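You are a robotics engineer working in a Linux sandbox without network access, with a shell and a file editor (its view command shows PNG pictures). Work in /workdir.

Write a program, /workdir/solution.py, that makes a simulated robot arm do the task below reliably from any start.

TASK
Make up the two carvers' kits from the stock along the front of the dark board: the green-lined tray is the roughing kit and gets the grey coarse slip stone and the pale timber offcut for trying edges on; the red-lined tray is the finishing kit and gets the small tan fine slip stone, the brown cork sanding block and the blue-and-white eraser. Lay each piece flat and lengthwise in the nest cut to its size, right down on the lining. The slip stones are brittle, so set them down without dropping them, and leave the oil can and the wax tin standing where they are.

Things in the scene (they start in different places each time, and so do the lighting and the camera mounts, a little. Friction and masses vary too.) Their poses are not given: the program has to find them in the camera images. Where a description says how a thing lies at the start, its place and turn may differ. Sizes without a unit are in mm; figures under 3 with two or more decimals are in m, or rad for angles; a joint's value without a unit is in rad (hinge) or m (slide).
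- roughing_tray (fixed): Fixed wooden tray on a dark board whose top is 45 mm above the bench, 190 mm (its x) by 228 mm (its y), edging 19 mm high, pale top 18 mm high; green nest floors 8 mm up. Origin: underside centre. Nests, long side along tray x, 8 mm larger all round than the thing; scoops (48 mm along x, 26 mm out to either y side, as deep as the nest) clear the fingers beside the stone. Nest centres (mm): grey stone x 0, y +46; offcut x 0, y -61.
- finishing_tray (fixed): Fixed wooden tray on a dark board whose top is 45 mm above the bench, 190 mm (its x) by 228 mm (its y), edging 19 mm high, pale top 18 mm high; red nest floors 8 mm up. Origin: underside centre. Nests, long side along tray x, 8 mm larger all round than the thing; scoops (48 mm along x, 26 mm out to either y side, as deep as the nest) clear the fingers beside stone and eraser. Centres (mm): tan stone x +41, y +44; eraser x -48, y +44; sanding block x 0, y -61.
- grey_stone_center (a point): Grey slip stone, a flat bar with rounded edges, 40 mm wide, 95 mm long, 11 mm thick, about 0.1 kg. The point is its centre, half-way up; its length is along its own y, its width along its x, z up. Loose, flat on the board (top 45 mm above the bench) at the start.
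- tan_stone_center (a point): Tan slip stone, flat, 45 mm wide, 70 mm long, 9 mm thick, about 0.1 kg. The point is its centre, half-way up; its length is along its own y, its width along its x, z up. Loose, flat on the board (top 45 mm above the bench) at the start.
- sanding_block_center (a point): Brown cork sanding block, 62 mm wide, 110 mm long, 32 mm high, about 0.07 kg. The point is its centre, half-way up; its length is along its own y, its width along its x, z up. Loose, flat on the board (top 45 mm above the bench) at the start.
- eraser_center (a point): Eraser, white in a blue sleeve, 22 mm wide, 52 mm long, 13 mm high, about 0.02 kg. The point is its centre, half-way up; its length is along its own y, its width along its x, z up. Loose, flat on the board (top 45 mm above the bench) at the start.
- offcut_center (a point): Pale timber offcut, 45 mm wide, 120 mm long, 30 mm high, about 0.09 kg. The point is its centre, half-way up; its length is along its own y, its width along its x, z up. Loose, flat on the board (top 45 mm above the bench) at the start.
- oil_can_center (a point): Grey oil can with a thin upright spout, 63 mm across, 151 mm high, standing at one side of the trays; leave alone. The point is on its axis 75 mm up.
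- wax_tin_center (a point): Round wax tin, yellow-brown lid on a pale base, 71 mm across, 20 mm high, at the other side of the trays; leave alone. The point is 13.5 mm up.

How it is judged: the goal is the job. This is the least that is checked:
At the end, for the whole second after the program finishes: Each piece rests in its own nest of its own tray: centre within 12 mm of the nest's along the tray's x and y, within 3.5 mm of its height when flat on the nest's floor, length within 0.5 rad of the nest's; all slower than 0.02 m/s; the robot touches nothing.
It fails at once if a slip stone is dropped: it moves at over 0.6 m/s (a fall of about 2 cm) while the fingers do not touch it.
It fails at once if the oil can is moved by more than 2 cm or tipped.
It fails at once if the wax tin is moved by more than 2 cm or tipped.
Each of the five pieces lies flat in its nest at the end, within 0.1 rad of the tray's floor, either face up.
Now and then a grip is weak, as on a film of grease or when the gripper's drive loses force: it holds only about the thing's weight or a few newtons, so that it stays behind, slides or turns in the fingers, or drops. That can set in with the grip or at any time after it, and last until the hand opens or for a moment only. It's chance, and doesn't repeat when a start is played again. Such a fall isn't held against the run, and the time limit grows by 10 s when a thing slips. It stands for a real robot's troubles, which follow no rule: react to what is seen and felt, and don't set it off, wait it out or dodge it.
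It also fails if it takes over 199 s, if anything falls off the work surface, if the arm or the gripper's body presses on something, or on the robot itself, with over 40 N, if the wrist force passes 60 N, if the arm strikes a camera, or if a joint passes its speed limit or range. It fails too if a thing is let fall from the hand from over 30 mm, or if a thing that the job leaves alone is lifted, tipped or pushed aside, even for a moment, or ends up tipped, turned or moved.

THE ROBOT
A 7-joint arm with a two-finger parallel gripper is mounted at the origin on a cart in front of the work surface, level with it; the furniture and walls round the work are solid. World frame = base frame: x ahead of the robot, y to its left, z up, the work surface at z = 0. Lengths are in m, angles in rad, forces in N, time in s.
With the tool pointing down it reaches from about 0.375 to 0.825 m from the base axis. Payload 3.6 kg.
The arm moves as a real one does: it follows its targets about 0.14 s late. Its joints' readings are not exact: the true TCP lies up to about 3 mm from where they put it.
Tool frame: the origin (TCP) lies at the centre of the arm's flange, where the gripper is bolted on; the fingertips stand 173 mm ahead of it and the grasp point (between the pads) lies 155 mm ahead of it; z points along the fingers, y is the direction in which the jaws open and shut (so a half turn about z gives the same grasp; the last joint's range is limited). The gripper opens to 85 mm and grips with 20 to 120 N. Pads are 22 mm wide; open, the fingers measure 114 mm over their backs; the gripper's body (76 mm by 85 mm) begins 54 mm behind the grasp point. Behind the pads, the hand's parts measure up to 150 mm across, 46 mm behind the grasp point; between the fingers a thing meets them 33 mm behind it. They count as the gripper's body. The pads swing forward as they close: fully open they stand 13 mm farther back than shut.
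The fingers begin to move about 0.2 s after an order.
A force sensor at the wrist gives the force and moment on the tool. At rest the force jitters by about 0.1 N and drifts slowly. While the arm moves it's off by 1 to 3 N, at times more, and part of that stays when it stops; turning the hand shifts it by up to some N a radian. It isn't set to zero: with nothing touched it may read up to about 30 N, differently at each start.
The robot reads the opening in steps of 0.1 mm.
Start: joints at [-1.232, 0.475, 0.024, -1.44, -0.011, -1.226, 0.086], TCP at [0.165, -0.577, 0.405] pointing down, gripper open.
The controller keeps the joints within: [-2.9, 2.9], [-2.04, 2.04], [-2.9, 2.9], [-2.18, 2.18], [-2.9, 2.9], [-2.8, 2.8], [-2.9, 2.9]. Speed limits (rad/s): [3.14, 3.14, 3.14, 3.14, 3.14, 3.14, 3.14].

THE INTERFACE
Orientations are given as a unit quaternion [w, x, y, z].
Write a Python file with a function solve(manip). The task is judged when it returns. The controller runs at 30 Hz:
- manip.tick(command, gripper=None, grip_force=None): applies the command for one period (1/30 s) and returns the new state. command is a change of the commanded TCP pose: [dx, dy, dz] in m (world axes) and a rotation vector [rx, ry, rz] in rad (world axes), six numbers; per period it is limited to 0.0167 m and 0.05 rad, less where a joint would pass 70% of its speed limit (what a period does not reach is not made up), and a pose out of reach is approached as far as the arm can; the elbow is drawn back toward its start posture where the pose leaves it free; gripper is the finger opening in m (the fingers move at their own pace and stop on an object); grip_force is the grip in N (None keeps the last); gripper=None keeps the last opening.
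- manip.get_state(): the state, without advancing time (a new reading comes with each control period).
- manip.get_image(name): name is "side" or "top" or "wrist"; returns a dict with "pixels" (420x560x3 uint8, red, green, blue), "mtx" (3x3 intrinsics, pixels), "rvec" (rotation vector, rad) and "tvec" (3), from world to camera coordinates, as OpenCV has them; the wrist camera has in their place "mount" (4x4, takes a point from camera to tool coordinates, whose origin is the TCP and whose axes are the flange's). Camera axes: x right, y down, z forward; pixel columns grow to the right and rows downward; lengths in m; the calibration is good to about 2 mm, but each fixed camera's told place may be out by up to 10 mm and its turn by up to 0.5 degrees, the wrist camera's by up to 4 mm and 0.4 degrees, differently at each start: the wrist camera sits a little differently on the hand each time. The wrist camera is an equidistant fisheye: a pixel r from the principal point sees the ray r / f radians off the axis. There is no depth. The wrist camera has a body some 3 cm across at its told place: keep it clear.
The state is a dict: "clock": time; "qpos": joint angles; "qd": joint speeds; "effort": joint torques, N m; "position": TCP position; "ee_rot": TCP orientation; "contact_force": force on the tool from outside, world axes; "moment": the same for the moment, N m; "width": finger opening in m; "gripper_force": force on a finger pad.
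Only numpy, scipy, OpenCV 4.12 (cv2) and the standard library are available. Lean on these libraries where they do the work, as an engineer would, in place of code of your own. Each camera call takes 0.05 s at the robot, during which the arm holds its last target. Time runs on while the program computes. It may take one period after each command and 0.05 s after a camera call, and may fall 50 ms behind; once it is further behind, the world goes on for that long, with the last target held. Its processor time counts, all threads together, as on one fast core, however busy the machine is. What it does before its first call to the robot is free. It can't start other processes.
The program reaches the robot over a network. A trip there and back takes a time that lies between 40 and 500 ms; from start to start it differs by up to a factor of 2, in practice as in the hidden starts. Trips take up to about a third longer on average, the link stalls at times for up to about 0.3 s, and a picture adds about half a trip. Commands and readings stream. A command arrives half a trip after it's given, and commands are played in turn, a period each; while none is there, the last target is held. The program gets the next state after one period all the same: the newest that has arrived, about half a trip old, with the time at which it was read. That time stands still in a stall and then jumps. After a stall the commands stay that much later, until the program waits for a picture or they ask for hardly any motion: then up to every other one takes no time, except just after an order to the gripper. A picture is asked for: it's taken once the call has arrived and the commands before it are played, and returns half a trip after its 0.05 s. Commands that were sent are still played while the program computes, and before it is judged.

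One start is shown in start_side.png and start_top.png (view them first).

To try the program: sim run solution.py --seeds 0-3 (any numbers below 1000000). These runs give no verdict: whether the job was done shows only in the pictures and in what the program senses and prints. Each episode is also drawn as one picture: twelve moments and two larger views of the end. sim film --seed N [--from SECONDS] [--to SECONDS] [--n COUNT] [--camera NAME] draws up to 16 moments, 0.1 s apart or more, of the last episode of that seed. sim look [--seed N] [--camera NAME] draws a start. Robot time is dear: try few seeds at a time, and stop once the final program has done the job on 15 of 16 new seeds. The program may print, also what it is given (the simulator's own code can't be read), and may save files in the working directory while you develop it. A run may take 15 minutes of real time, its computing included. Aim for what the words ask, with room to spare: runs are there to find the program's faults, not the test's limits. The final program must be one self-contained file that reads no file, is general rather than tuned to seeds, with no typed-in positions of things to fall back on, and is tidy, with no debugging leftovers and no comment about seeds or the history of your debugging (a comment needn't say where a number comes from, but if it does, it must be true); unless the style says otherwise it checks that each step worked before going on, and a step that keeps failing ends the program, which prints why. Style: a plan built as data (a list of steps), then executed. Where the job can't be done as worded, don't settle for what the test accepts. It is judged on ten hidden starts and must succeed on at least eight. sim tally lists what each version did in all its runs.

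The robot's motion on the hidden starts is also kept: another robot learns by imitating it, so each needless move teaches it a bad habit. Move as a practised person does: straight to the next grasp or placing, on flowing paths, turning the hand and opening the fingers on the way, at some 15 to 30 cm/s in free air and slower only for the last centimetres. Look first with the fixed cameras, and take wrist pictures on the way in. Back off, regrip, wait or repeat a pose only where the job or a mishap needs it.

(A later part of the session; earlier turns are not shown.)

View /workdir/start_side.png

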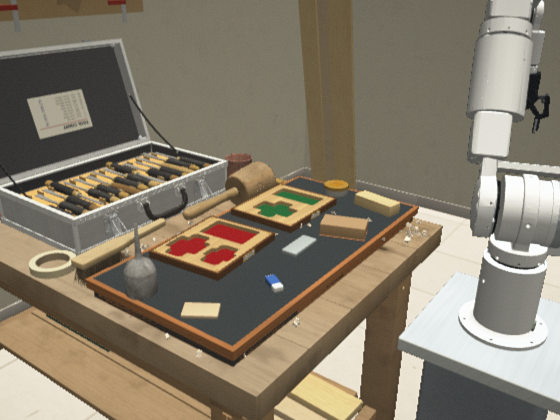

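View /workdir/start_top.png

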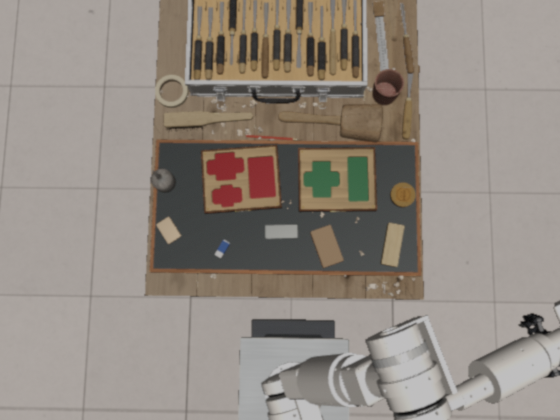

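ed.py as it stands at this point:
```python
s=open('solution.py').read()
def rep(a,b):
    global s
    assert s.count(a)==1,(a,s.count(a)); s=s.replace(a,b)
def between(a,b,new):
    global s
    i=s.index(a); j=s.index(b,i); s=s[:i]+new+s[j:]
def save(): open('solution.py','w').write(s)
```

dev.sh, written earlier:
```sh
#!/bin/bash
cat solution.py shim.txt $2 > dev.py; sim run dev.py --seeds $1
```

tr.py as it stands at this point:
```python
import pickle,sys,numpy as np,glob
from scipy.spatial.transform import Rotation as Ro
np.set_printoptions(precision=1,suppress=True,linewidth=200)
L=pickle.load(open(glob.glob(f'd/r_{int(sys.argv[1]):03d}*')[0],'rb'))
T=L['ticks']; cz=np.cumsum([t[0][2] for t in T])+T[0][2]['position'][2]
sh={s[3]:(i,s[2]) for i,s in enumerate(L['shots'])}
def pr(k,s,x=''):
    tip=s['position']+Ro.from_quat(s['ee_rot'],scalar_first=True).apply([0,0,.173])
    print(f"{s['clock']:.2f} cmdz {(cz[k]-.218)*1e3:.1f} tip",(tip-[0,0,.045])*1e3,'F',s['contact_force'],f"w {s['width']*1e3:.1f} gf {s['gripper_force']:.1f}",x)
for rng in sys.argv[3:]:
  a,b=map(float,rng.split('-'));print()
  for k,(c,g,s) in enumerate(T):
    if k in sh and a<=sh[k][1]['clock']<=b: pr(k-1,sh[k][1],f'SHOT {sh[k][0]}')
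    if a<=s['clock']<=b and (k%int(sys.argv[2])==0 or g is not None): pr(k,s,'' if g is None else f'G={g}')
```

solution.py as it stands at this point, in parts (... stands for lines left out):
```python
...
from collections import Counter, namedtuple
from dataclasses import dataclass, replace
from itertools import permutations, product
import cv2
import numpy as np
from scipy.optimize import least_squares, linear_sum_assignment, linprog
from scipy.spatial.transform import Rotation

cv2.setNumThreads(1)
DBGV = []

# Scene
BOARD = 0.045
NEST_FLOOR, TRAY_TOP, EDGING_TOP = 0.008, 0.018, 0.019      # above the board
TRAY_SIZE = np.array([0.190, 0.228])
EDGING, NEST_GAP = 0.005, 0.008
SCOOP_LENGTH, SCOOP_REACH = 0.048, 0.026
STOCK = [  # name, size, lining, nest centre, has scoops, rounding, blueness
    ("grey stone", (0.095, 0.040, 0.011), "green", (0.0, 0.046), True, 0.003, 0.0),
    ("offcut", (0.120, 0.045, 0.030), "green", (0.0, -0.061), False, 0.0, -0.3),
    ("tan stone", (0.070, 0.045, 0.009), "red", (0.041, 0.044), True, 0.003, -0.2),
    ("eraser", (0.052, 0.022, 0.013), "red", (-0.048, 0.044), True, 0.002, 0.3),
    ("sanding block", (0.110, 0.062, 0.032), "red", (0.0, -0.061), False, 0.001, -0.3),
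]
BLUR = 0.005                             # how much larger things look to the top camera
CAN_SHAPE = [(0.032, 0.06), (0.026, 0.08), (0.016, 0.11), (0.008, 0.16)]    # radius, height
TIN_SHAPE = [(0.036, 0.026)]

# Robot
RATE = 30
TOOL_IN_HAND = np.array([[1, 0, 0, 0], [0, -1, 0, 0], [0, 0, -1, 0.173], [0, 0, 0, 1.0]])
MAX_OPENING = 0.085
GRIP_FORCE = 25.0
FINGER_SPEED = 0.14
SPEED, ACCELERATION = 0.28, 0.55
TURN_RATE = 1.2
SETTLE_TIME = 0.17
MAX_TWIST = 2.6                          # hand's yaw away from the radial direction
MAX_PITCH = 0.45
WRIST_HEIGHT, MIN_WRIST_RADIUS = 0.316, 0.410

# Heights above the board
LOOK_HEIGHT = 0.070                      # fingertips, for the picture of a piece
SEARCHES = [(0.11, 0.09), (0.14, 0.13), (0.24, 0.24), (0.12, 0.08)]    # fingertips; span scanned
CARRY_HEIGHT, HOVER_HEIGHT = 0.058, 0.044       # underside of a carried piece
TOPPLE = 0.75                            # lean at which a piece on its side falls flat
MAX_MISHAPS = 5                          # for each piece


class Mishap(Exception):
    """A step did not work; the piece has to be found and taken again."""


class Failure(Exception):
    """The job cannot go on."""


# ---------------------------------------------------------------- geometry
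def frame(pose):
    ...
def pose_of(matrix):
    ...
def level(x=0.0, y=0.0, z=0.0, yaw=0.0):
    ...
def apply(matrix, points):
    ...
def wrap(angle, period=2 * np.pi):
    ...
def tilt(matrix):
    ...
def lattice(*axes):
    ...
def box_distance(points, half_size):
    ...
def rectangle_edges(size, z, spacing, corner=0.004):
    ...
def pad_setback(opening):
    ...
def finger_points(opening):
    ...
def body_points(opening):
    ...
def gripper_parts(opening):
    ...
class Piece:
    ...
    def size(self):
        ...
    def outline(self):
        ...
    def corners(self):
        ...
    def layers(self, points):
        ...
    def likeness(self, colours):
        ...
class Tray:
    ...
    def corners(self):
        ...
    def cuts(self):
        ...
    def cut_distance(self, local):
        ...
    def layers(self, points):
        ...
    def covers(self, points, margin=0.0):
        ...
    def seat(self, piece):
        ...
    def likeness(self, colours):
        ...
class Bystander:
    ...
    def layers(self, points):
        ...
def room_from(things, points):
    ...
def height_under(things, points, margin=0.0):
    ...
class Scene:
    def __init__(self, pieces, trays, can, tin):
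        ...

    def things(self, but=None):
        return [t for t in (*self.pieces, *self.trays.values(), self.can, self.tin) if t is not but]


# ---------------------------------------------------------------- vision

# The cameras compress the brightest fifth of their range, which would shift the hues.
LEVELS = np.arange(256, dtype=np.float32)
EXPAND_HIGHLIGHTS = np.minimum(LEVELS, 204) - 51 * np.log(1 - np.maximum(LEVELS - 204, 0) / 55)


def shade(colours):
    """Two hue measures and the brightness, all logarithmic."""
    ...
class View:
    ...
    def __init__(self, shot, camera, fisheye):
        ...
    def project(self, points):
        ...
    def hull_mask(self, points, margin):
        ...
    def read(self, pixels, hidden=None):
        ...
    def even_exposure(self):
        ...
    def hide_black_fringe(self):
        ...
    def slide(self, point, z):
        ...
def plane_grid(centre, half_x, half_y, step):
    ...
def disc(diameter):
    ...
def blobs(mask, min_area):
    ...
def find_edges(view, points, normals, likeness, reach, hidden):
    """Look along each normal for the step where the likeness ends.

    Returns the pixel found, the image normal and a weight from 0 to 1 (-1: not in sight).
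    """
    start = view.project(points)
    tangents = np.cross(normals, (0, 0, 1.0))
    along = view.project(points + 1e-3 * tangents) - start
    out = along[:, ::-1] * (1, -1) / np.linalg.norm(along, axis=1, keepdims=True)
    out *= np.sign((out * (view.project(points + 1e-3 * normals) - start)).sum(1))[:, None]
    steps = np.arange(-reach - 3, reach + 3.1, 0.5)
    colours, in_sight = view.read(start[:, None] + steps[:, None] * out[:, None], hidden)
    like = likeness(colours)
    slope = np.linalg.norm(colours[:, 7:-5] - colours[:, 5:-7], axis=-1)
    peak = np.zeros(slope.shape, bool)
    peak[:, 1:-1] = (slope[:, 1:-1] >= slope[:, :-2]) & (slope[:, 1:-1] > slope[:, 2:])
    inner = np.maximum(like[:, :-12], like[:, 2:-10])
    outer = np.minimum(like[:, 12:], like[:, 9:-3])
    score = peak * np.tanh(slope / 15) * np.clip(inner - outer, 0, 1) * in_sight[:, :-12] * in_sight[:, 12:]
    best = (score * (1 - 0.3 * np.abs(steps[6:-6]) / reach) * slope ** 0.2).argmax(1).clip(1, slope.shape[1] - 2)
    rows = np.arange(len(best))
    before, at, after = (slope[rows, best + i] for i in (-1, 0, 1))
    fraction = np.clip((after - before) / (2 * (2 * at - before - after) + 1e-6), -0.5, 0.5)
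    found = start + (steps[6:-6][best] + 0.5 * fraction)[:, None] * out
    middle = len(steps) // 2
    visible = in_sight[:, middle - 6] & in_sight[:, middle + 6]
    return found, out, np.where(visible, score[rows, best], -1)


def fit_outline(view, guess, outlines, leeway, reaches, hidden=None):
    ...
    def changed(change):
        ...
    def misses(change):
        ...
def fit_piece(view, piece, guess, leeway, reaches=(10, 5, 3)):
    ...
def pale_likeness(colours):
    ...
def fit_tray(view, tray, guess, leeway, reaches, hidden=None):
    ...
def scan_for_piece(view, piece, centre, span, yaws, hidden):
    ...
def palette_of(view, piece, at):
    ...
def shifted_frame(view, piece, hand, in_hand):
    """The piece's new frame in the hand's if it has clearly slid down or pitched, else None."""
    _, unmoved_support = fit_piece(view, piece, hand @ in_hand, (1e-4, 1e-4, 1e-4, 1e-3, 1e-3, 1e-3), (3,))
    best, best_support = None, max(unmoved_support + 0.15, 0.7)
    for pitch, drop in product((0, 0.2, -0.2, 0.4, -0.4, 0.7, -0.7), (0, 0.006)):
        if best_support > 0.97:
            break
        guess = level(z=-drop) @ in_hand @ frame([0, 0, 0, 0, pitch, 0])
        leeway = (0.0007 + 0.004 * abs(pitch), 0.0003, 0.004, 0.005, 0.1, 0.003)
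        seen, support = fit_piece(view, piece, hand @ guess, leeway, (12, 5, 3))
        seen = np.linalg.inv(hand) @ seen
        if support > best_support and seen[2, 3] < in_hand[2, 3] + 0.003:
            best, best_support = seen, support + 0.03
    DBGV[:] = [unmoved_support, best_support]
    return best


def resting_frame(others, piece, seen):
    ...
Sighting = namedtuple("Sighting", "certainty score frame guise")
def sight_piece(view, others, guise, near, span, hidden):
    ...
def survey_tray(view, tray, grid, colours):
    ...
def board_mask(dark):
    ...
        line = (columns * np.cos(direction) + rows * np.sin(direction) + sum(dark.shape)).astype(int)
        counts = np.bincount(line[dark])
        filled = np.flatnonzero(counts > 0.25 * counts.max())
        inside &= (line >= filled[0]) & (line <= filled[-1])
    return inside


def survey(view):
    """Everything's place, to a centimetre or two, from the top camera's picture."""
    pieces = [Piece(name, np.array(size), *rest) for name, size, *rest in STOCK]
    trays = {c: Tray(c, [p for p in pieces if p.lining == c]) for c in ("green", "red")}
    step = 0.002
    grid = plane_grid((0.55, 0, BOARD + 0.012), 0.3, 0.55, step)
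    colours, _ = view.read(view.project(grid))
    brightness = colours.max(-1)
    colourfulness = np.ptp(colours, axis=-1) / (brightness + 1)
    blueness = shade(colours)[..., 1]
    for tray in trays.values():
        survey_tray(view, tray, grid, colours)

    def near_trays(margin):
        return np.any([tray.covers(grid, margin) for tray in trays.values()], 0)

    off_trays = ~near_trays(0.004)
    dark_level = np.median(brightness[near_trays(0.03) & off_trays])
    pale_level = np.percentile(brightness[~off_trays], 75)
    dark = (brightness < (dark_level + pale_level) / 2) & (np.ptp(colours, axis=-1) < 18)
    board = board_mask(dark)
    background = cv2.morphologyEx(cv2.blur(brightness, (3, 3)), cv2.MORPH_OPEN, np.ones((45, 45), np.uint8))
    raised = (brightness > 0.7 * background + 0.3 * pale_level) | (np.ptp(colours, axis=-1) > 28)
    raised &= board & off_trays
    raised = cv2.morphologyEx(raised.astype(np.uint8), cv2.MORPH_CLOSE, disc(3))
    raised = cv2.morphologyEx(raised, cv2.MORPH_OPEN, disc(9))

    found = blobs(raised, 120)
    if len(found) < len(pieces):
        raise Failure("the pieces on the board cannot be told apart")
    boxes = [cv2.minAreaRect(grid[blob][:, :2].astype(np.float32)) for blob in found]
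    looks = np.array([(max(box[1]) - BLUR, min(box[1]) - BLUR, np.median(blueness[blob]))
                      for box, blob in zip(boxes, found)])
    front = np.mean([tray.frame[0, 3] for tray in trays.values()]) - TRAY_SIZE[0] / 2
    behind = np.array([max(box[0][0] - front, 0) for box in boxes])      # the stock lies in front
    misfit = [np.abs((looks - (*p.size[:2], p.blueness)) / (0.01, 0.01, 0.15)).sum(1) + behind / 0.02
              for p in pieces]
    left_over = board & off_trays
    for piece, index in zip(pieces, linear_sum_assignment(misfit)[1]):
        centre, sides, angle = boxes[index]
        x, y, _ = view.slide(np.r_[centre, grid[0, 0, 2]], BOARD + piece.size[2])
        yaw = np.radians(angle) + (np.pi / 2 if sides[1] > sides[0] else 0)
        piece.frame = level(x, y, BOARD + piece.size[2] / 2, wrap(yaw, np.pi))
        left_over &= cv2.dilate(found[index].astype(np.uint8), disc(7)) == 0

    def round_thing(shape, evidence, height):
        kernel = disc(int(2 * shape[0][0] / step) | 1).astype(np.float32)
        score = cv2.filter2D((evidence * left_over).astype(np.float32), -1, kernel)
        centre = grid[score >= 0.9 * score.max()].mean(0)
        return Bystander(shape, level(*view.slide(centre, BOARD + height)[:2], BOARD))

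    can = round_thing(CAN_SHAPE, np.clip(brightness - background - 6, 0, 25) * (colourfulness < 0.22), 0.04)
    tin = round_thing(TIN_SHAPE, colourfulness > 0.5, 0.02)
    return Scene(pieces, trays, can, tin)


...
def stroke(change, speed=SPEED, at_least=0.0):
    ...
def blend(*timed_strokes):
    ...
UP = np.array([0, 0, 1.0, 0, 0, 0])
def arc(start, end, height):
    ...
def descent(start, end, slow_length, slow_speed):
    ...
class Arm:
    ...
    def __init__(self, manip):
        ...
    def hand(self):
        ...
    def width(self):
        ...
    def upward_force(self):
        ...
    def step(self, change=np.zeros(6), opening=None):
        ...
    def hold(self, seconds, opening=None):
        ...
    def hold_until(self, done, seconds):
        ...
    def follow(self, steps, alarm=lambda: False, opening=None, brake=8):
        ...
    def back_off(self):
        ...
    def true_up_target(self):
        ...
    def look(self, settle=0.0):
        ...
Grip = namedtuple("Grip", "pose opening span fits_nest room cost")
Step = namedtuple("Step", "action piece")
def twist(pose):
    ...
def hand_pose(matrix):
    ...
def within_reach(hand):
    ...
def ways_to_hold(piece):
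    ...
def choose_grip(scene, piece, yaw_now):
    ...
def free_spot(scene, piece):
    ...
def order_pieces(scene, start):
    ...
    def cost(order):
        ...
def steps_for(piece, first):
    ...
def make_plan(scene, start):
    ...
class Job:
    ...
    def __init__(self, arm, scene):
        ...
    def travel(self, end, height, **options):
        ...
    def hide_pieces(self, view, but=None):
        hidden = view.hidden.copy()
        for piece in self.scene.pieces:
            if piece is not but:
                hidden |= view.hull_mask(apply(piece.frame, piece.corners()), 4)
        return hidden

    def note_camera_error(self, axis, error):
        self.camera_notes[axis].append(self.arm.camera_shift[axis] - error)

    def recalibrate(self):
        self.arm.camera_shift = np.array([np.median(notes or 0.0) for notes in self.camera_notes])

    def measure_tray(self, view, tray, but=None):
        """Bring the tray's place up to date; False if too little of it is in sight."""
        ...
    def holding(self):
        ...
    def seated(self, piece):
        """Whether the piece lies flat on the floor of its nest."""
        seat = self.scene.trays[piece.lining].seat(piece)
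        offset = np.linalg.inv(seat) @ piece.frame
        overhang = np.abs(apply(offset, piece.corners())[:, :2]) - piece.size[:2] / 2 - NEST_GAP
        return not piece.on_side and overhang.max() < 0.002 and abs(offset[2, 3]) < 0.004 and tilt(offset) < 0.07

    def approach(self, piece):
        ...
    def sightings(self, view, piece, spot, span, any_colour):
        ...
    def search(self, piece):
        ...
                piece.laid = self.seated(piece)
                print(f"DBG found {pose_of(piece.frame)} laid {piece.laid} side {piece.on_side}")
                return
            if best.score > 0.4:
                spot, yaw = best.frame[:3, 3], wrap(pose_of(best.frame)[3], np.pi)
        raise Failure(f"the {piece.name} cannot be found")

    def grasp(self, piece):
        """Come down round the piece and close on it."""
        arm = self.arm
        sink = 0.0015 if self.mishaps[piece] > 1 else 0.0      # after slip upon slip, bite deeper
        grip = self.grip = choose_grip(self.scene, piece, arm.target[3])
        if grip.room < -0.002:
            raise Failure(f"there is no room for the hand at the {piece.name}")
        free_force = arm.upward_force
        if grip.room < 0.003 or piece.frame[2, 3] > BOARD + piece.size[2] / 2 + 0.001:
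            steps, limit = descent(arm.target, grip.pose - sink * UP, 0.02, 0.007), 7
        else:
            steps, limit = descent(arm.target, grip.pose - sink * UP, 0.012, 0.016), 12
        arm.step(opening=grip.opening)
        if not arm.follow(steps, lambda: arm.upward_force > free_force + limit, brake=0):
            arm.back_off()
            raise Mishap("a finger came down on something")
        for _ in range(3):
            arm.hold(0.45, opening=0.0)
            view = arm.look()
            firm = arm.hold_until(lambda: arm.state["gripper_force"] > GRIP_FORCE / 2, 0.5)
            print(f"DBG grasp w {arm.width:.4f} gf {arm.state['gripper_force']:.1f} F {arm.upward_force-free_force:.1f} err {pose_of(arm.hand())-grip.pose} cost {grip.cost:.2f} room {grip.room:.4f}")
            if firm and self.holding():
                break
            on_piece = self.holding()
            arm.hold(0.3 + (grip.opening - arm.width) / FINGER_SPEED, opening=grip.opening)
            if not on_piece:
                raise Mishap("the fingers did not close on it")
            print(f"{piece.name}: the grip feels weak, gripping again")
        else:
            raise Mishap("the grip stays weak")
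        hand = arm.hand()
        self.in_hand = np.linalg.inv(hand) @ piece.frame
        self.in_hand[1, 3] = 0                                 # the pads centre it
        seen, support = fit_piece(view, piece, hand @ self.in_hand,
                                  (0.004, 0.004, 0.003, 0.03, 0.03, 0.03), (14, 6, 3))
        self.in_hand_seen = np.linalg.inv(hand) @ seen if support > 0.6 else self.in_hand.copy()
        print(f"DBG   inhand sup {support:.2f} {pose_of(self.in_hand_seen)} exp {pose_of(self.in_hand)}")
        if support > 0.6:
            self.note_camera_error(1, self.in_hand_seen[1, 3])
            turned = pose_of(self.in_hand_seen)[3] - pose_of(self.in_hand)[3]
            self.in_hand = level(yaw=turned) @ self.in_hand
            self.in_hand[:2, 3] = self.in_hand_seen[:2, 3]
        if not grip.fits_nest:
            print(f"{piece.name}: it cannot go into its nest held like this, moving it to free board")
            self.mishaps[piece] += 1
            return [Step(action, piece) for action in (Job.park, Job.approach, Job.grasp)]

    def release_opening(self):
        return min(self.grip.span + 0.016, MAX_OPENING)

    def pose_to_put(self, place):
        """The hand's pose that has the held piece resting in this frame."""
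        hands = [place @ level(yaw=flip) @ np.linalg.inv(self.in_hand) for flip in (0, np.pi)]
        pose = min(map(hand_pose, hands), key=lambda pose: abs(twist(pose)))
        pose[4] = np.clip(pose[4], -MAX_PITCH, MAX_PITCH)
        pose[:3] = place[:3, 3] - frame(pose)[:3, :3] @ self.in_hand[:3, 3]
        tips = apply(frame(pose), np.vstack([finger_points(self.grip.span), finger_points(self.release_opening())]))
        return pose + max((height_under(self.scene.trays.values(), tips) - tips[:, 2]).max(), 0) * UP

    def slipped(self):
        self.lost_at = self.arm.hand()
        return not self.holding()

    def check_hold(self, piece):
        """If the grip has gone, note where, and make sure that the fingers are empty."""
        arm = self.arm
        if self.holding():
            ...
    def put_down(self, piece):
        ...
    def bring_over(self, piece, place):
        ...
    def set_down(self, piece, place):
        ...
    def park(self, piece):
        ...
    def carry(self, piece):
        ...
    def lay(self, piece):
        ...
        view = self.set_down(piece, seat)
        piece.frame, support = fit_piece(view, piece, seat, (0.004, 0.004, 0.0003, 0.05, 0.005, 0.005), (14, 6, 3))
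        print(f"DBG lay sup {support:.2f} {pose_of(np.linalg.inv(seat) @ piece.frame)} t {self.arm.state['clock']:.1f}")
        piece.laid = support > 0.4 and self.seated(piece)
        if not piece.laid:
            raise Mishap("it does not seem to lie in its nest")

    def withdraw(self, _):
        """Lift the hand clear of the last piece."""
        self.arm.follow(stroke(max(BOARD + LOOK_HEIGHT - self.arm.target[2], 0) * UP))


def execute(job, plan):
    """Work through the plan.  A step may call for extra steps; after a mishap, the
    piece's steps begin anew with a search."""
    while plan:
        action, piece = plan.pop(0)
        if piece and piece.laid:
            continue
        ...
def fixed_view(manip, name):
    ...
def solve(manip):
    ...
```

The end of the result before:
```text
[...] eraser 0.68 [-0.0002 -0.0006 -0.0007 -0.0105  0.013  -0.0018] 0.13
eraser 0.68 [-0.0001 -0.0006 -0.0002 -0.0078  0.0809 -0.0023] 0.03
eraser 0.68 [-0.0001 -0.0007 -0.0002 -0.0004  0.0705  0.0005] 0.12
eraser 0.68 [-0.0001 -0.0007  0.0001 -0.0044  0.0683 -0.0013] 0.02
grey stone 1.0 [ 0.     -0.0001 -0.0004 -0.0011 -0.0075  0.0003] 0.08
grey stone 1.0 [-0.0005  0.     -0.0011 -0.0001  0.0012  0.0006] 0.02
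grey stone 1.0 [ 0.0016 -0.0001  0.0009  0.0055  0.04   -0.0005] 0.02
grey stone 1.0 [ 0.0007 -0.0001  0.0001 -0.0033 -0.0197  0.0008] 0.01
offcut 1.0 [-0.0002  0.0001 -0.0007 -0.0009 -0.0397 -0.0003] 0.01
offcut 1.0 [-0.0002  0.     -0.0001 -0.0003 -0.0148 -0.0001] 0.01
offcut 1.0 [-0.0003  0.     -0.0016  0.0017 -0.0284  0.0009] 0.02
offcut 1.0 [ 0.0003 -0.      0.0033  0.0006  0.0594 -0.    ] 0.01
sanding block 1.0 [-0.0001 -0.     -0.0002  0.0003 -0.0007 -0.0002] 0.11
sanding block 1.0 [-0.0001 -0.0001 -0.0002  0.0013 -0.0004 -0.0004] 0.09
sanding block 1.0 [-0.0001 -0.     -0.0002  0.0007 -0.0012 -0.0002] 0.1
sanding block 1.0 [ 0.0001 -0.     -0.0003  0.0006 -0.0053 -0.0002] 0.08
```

```bash
cd /workdir; cat > er.py <<'E'
import pickle,glob,numpy as np,solution as S,itertools
np.set_printoptions(precision=2,suppress=True,linewidth=200)
class M:
    def __init__(s,sh): s.sh=sh
    def get_image(s,n): return s.sh[1]
    def get_state(s): return dict(s.sh[2],qd=np.zeros(7))
def view(sh):
    a=S.Arm(M(sh)); return a.look(),a.hand()
V=[]
for f in sorted(glob.glob('d/r_*')):
    if 'r_013' in f: continue
    sh=pickle.load(open(f,'rb'))['shots']
    for i in range(1,len(sh)-2):
        if all(abs(sh[j][2]['width']-.0207)<.0005 and sh[j][2]['gripper_force']>15 for j in(i,i+1)): V.append([view(sh[j]) for j in(i,i+1,i+2)])
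st=S.STOCK[3]
for L,W,r in itertools.product((.05,.051,.052,.053),(.021,.022,.023),(0,.002)):
    out=[]
    for vs in V:
        p=S.Piece(st[0],np.array([L,W,.013]),*st[2:]);p.rounding=r
        p.palette=S.palette_of(vs[0][0],p,vs[0][1]@S.level(z=.0045));row=[]
        for v,h in vs:
            s,u=S.fit_piece(v,p,h@S.level(z=.0045),(.004,.004,.003,.03,.005,.005),(14,6,3));row+=[u,(np.linalg.inv(h)@s)[2,3]*1e3]
        out.append(row)
    o=np.array(out);print(L,W,r,'sup',o[:,::2].mean(0),o[:,::2].min(0),'z',o[:,1::2].mean(0))
E
python3 er.py
```

```text
0.05 0.021 0 sup [0.83 0.78 0.83] [0.41 0.   0.55] z [5.17 5.16 7.34]
0.05 0.021 0.002 sup [0.87 0.85 0.85] [0.61 0.59 0.68] z [7.11 7.44 9.22]
0.05 0.022 0 sup [0.79 0.78 0.81] [0.   0.   0.51] z [4.56 5.49 5.29]
0.05 0.022 0.002 sup [0.85 0.86 0.82] [0.64 0.57 0.7 ] z [6.36 7.03 7.26]
0.05 0.023 0 sup [0.73 0.73 0.74] [0.  0.  0.6] z [4.4  4.56 1.78]
0.05 0.023 0.002 sup [0.79 0.82 0.74] [0.56 0.59 0.62] z [5.41 6.46 3.21]
0.051 0.021 0 sup [0.87 0.81 0.84] [0.66 0.   0.58] z [3.43 3.49 5.99]
0.051 0.021 0.002 sup [0.89 0.87 0.83] [0.7  0.68 0.62] z [4.99 5.33 7.84]
0.051 0.022 0 sup [0.88 0.83 0.8 ] [0.68 0.41 0.52] z [2.6 3.6 3.9]
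0.051 0.022 0.002 sup [0.86 0.84 0.8 ] [0.68 0.55 0.59] z [4.37 4.95 5.74]
0.051 0.023 0 sup [0.82 0.79 0.77] [0.65 0.37 0.68] z [1.9  2.45 1.61]
0.051 0.023 0.002 sup [0.81 0.82 0.77] [0.57 0.52 0.55] z [3.23 4.32 2.95]
0.052 0.021 0 sup [0.82 0.82 0.74] [0.62 0.43 0.57] z [1.62 1.69 4.17]
0.052 0.021 0.002 sup [0.83 0.8  0.75] [0.62 0.42 0.65] z [3.36 3.44 5.74]
0.052 0.022 0 sup [0.86 0.82 0.84] [0.6  0.38 0.52] z [0.72 1.19 2.16]
0.052 0.022 0.002 sup [0.86 0.82 0.83] [0.63 0.41 0.53] z [2.49 2.56 4.09]
0.052 0.023 0 sup [0.85 0.8  0.82] [0.62 0.47 0.7 ] z [0.16 0.57 0.34]
0.052 0.023 0.002 sup [0.84 0.79 0.81] [0.61 0.37 0.54] z [1.58 1.86 2.02]
0.053 0.021 0 sup [0.89 0.85 0.77] [0.62 0.29 0.6 ] z [3.8  3.87 4.66]
0.053 0.021 0.002 sup [0.85 0.81 0.7 ] [0.6  0.42 0.56] z [1.73 1.67 4.65]
0.053 0.022 0 sup [0.86 0.83 0.81] [0.6  0.44 0.53] z [-1.15  0.22  0.81]
0.053 0.022 0.002 sup [0.85 0.84 0.83] [0.59 0.39 0.52] z [0.82 0.73 2.69]
0.053 0.023 0 sup [0.86 0.84 0.81] [0.65 0.5  0.69] z [-1.95 -2.   -1.34]
0.053 0.023 0.002 sup [0.83 0.81 0.82] [0.62 0.38 0.7 ] z [-0.38  0.46  0.61]
```

```bash
cd /workdir; cp solution.py v2.py; sed -i '/DBG/d' solution.py; cat > edit.py <<'E'
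from ed import *
rep("""            best, best_support = seen, support + 0.03
    return best
""","""            best, best_support = seen, support + 0.03
    if best is None or (np.linalg.norm((best - in_hand)[:3, 3]) < 0.0025
                        and tilt(best @ np.linalg.inv(in_hand)) < 0.07):
        return None
    return best
""")
rep("# The cameras compress the brightest fifth of their range, which would shift the hues.","# Highlights come compressed, which shifts their hues; this table undoes that.")
rep("BOARD = 0.045\n","BOARD = 0.045                            # height of the board's top\nSURVEYED_AREA = (0.55, 0.0), (0.3, 0.55)         # centre and half size of the bench within reach\n")
rep("BLUR = 0.005                             # how much larger things look to the top camera\n","")
between("# Robot\n","class Mishap",'''# Robot
RATE = 30
TOOL_IN_HAND = np.array([[1, 0, 0, 0], [0, -1, 0, 0], [0, 0, -1, 0.173], [0, 0, 0, 1.0]])
MAX_OPENING = 0.085
FINGER_SPEED = 0.14
MAX_TWIST = 2.6                          # hand's yaw away from the radial direction
WRIST_HEIGHT = 0.316                     # of the wrist joints above the fingertips
MIN_WRIST_RADIUS = 0.410                 # from the base axis, with the hand low

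# Manner of working; heights are above the board
GRIP_FORCE = 25.0
SPEED, ACCELERATION, TURN_RATE = 0.28, 0.55, 1.2
SETTLE_TIME = 0.17                       # for the arm to catch up before a picture
LOOK_HEIGHT = 0.070                      # of the fingertips, for the picture of a piece
CARRY_HEIGHT, HOVER_HEIGHT = 0.058, 0.044        # of the underside of a carried piece
MAX_PITCH = 0.45                         # of the hand, to level a piece that has turned in it
TOPPLE = 0.75                            # lean at which a piece on its side falls flat
SEARCHES = [(0.11, 0.09), (0.14, 0.13), (0.24, 0.24), (0.12, 0.08)]      # height, span scanned
MAX_MISHAPS = 5                          # for each piece


''')
between("def survey(view):","# ------",'''def survey_pieces(view, pieces, trays, grid, colours, raised):
    """Tell the pieces apart by size and colour; returns the mask of what they cover."""
    found = blobs(raised, 120)
    if len(found) < len(pieces):
        raise Failure("the pieces on the board cannot be told apart")
    boxes = [cv2.minAreaRect(grid[blob][:, :2].astype(np.float32)) for blob in found]
    blur = 0.005
    looks = np.array([(max(box[1]) - blur, min(box[1]) - blur, np.median(shade(colours[blob])[:, 1]))
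                      for box, blob in zip(boxes, found)])
    front = np.mean([tray.frame[0, 3] for tray in trays]) - TRAY_SIZE[0] / 2
    behind = np.array([max(box[0][0] - front, 0) for box in boxes])      # the stock lies in front
    misfit = [np.abs((looks - (*p.size[:2], p.blueness)) / (0.01, 0.01, 0.15)).sum(1) + behind / 0.02
              for p in pieces]
    matches = linear_sum_assignment(misfit)[1]
    for piece, index in zip(pieces, matches):
        centre, sides, angle = boxes[index]
        x, y, _ = view.slide(np.r_[centre, grid[0, 0, 2]], BOARD + piece.size[2])
        yaw = np.radians(angle) + (np.pi / 2 if sides[1] > sides[0] else 0)
        piece.frame = level(x, y, BOARD + piece.size[2] / 2, wrap(yaw, np.pi))
    return np.any([found[index] for index in matches], 0)


def survey(view):
    """Everything's place, to a centimetre or two, from the top camera's picture."""
    pieces = [Piece(name, np.array(size), *rest) for name, size, *rest in STOCK]
    trays = {c: Tray(c, [p for p in pieces if p.lining == c]) for c in ("green", "red")}
    step = 0.002
    grid = plane_grid((*SURVEYED_AREA[0], BOARD + 0.012), *SURVEYED_AREA[1], step)
    colours, _ = view.read(view.project(grid))
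    brightness, chroma = colours.max(-1), np.ptp(colours, axis=-1)
    for tray in trays.values():
        survey_tray(view, tray, grid, colours)

    def near_trays(margin):
        return np.any([tray.covers(grid, margin) for tray in trays.values()], 0)

    off_trays = ~near_trays(0.004)
    dark_level = np.median(brightness[near_trays(0.03) & off_trays])
    pale_level = np.percentile(brightness[~off_trays], 75)
    board = board_mask((brightness < (dark_level + pale_level) / 2) & (chroma < 18)) & off_trays
    bare = cv2.morphologyEx(cv2.blur(brightness, (3, 3)), cv2.MORPH_OPEN, np.ones((45, 45), np.uint8))
    raised = ((brightness > 0.7 * bare + 0.3 * pale_level) | (chroma > 28)) & board
    raised = cv2.morphologyEx(raised.astype(np.uint8), cv2.MORPH_CLOSE, disc(3))
    raised = cv2.morphologyEx(raised, cv2.MORPH_OPEN, disc(9))           # without the shavings
    covered = survey_pieces(view, pieces, trays.values(), grid, colours, raised)
    left_over = board & (cv2.dilate(covered.astype(np.uint8), disc(7)) == 0)

    def round_thing(shape, evidence, height):
        kernel = disc(int(2 * shape[0][0] / step) | 1).astype(np.float32)
        score = cv2.filter2D((evidence * left_over).astype(np.float32), -1, kernel)
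        centre = grid[score >= 0.9 * score.max()].mean(0)
        return Bystander(shape, level(*view.slide(centre, BOARD + height)[:2], BOARD))

    can = round_thing(CAN_SHAPE, np.clip(brightness - bare - 6, 0, 25) * (chroma < 0.22 * brightness), 0.04)
    tin = round_thing(TIN_SHAPE, chroma > 0.5 * brightness, 0.02)
    return Scene(pieces, trays, can, tin)


''')
between("    def grasp(self","    def release_opening",'''    def close_fingers(self, piece):
        """Close until the grip is firm; returns the picture taken as the fingers close."""
        arm = self.arm
        for _ in range(3):
            arm.hold(0.45, opening=0.0)
            view = arm.look()
            firm = arm.hold_until(lambda: arm.state["gripper_force"] > GRIP_FORCE / 2, 0.5)
            on_piece = self.holding()
            if firm and on_piece:
                return view
            arm.hold(0.3 + (self.grip.opening - arm.width) / FINGER_SPEED, opening=self.grip.opening)
            if not on_piece:
                raise Mishap("the fingers did not close on it")
            print(f"{piece.name}: the grip feels weak, gripping again")
        raise Mishap("the grip stays weak")

    def measure_hold(self, view, piece):
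        """Work out how the piece sits in the hand: its height by the arm, the rest by sight."""
        hand = self.arm.hand()
        self.in_hand = np.linalg.inv(hand) @ piece.frame
        self.in_hand[1, 3] = 0                                 # the pads centre it
        seen, support = fit_piece(view, piece, hand @ self.in_hand,
                                  (0.004, 0.004, 0.003, 0.03, 0.03, 0.03), (14, 6, 3))
        self.in_hand_seen = np.linalg.inv(hand) @ seen if support > 0.6 else self.in_hand.copy()
        if support > 0.6:
            self.note_camera_error(1, self.in_hand_seen[1, 3])
            turned = pose_of(self.in_hand_seen)[3] - pose_of(self.in_hand)[3]
            self.in_hand = level(yaw=turned) @ self.in_hand
            self.in_hand[:2, 3] = self.in_hand_seen[:2, 3]

    def grasp(self, piece):
        """Come down round the piece and close on it."""
        arm = self.arm
        grip = self.grip = choose_grip(self.scene, piece, arm.target[3])
        if grip.room < -0.002:
            raise Failure(f"there is no room for the hand at the {piece.name}")
        pose = grip.pose - 0.0015 * UP * (self.mishaps[piece] > 1)       # after slips, bite deeper
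        tricky = grip.room < 0.003 or piece.frame[2, 3] > BOARD + piece.size[2] / 2 + 0.001
        steps = descent(arm.target, pose, *((0.02, 0.007) if tricky else (0.012, 0.016)))
        limit = arm.upward_force + (7 if tricky else 12)
        arm.step(opening=grip.opening)
        if not arm.follow(steps, lambda: arm.upward_force > limit, brake=0):
            arm.back_off()
            raise Mishap("a finger came down on something")
        self.measure_hold(self.close_fingers(piece), piece)
        if grip.fits_nest:
            return None
        print(f"{piece.name}: it cannot go into its nest held like this, moving it to free board")
        self.mishaps[piece] += 1
        return [Step(action, piece) for action in (Job.park, Job.approach, Job.grasp)]

''')
rep("""    best = (score * (1 - 0.3 * np.abs(steps[6:-6]) / reach) * slope ** 0.2).argmax(1).clip(1, slope.shape[1] - 2)
""","""    preference = score * (1 - 0.3 * np.abs(steps[6:-6]) / reach) * slope ** 0.2      # near and sharp
    best = preference.argmax(1).clip(1, slope.shape[1] - 2)
""")
rep("""        tips = apply(frame(pose), np.vstack([finger_points(self.grip.span), finger_points(self.release_opening())]))
""","""        tips = apply(frame(pose), np.vstack([finger_points(w) for w in (self.grip.span, self.release_opening())]))
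""")
rep("""        return not piece.on_side and overhang.max() < 0.002 and abs(offset[2, 3]) < 0.004 and tilt(offset) < 0.07
""","""        flat = not piece.on_side and abs(offset[2, 3]) < 0.004 and tilt(offset) < 0.07
        return flat and overhang.max() < 0.002
""")
rep("    def note_camera_error(self, axis, error):\n",'    def note_camera_error(self, axis, error):\n        """Something whose place is known was seen this far off along an axis of the hand."""\n')
rep("    def slipped(self):\n",'    def slipped(self):\n        """The alarm while a piece is held; it keeps track of where the piece would fall."""\n')
rep("""    \"\"\"The steps of the plan.  Each raises Mishap if it finds that it has not worked.\"\"\"""","""    \"\"\"The steps of the plan: approach, grasp, carry, lay and withdraw, and after a mishap
    search and park.  A step raises Mishap if it finds that it has not worked.\"\"\"""")
rep("""    def withdraw(self, _):
        \"\"\"Lift the hand clear of the last piece.\"\"\"
        self.arm.follow(stroke(max(BOARD + LOOK_HEIGHT - self.arm.target[2], 0) * UP))
""","""    def withdraw(self, _):
        \"\"\"Lift the hand clear of the last piece.\"\"\"
        arm = self.arm
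        arm.follow(stroke(max(BOARD + LOOK_HEIGHT - arm.target[2], 0) * UP))
        if not arm.hold_until(lambda: arm.hand()[2, 3] > BOARD + LOOK_HEIGHT - 0.015, 1.5):
            raise Failure("the hand has not come clear")
""")
save()
E
python3 edit.py; python3 -m pyflakes solution.py 2>/dev/null; awk 'length>118{print FILENAME": "FNR": "length}' solution.py; grep -n -i "seed\|dbg\|debug" solution.py; python3 tsurvey.py 'looks/1[0-7]*.pkl' | grep -vc " r \["; ./dev.sh 30-32 drop.txt | cut -c1-200
cat > prof.py <<'E'
import pickle,glob,numpy as np,cv2,sys
L=pickle.load(open(glob.glob(f'd/r_{int(sys.argv[1]):03d}*')[0],'rb'));S=[t[2] for t in L['ticks']]
t,i=np.unique([s['clock'] for s in S],return_index=True);P=np.array([s['position'] for s in S])[i];W=np.array([s['width'] for s in S])[i]
v=np.linalg.norm(P[2:]-P[:-2],axis=1)/(t[2:]-t[:-2]);im=np.full((700,1800,3),255,'u1')
def pl(x,y,c): cv2.polylines(im,[np.c_[x,y].astype('i4')],False,c,1,16)
k=1800/32
for y in(0,.15,.3): pl([0,1800],[330-y*1000]*2,(200,200,200))
pl(t[1:-1]*k,330-v*1000,(255,0,0));pl(t*k,690-(P[:,2]-.21)*1800,(0,0,255));pl(t*k,690-W*1500,(0,150,0));cv2.imwrite('m.png',im)
E
python3 prof.py 17
```

View /workdir/m.png

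```text
468:    cv2.setRNGSeed(0)
0
seed 30: ran (92.42 s, 1.65 s of it while the program computed)
  peaks (forces smoothed over 0.04 s; joint_speed as a share of its limit): {'wrist_N': 12.34, 'joint_speed': 0.44}
  printed:
    INJECT offcut 5.9833
    offcut, carry: it slipped from the fingers
    INJECT grey stone 23.8
    grey stone, carry: it slipped from the fingers
    INJECT sanding block 40.5667
    sanding block, carry: it slipped from the fingers
    INJECT eraser 60.2583
    eraser, carry: it slipped from the fingers
    eraser: the grip feels weak, gripping again
    INJECT tan stone 77.8833
    tan stone, carry: it slipped from the fingers
    Both kits are made up.
    /workdir/d/r_022_324.pkl
seed 31: ran (88.96 s, 1.14 s of it while the program computed)
  peaks (forces smoothed over 0.04 s; joint_speed as a share of its limit): {'wrist_N': 22.91, 'joint_speed': 0.32}
  printed:
    INJECT grey stone 7.625
    grey stone, carry: it slipped from the fingers
    tan stone, carry: it slipped from the fingers
    INJECT eraser 40.15
    eraser, carry: it slipped from the fingers
    INJECT offcut 56.1333
    offcut, carry: it slipped from the fingers
    INJECT sanding block 74.2917
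    sanding block, carry: it slipped from the fingers
    sanding block: it has shifted in the fingers, allowing for that
    Both kits are made up.
    /workdir/d/r_021_323.pkl
seed 32: ran (89.33 s, 1.12 s of it while the program computed)
  peaks (forces smoothed over 0.04 s; joint_speed as a share of its limit): {'wrist_N': 9.61, 'joint_speed': 0.49}
  printed:
    INJECT grey stone 7.475
    grey stone, carry: it slipped from the fingers
    INJECT offcut 25.35
    offcut, carry: it slipped from the fingers
    INJECT sanding block 45.85
    sanding block, carry: it slipped from the fingers
    INJECT eraser 55.0
    eraser, carry: it slipped from the fingers
    INJECT tan stone 74.125
    tan stone, carry: it slipped from the fingers
    Both kits are made up.
    /workdir/d/r_020_325.pkl
seed 30 drawn, picture: /workdir/pics/film_30_30.png
seed 31 drawn, picture: /workdir/pics/film_30_31.png
seed 32 drawn, picture: /workdir/pics/film_30_32.png
3 run
```

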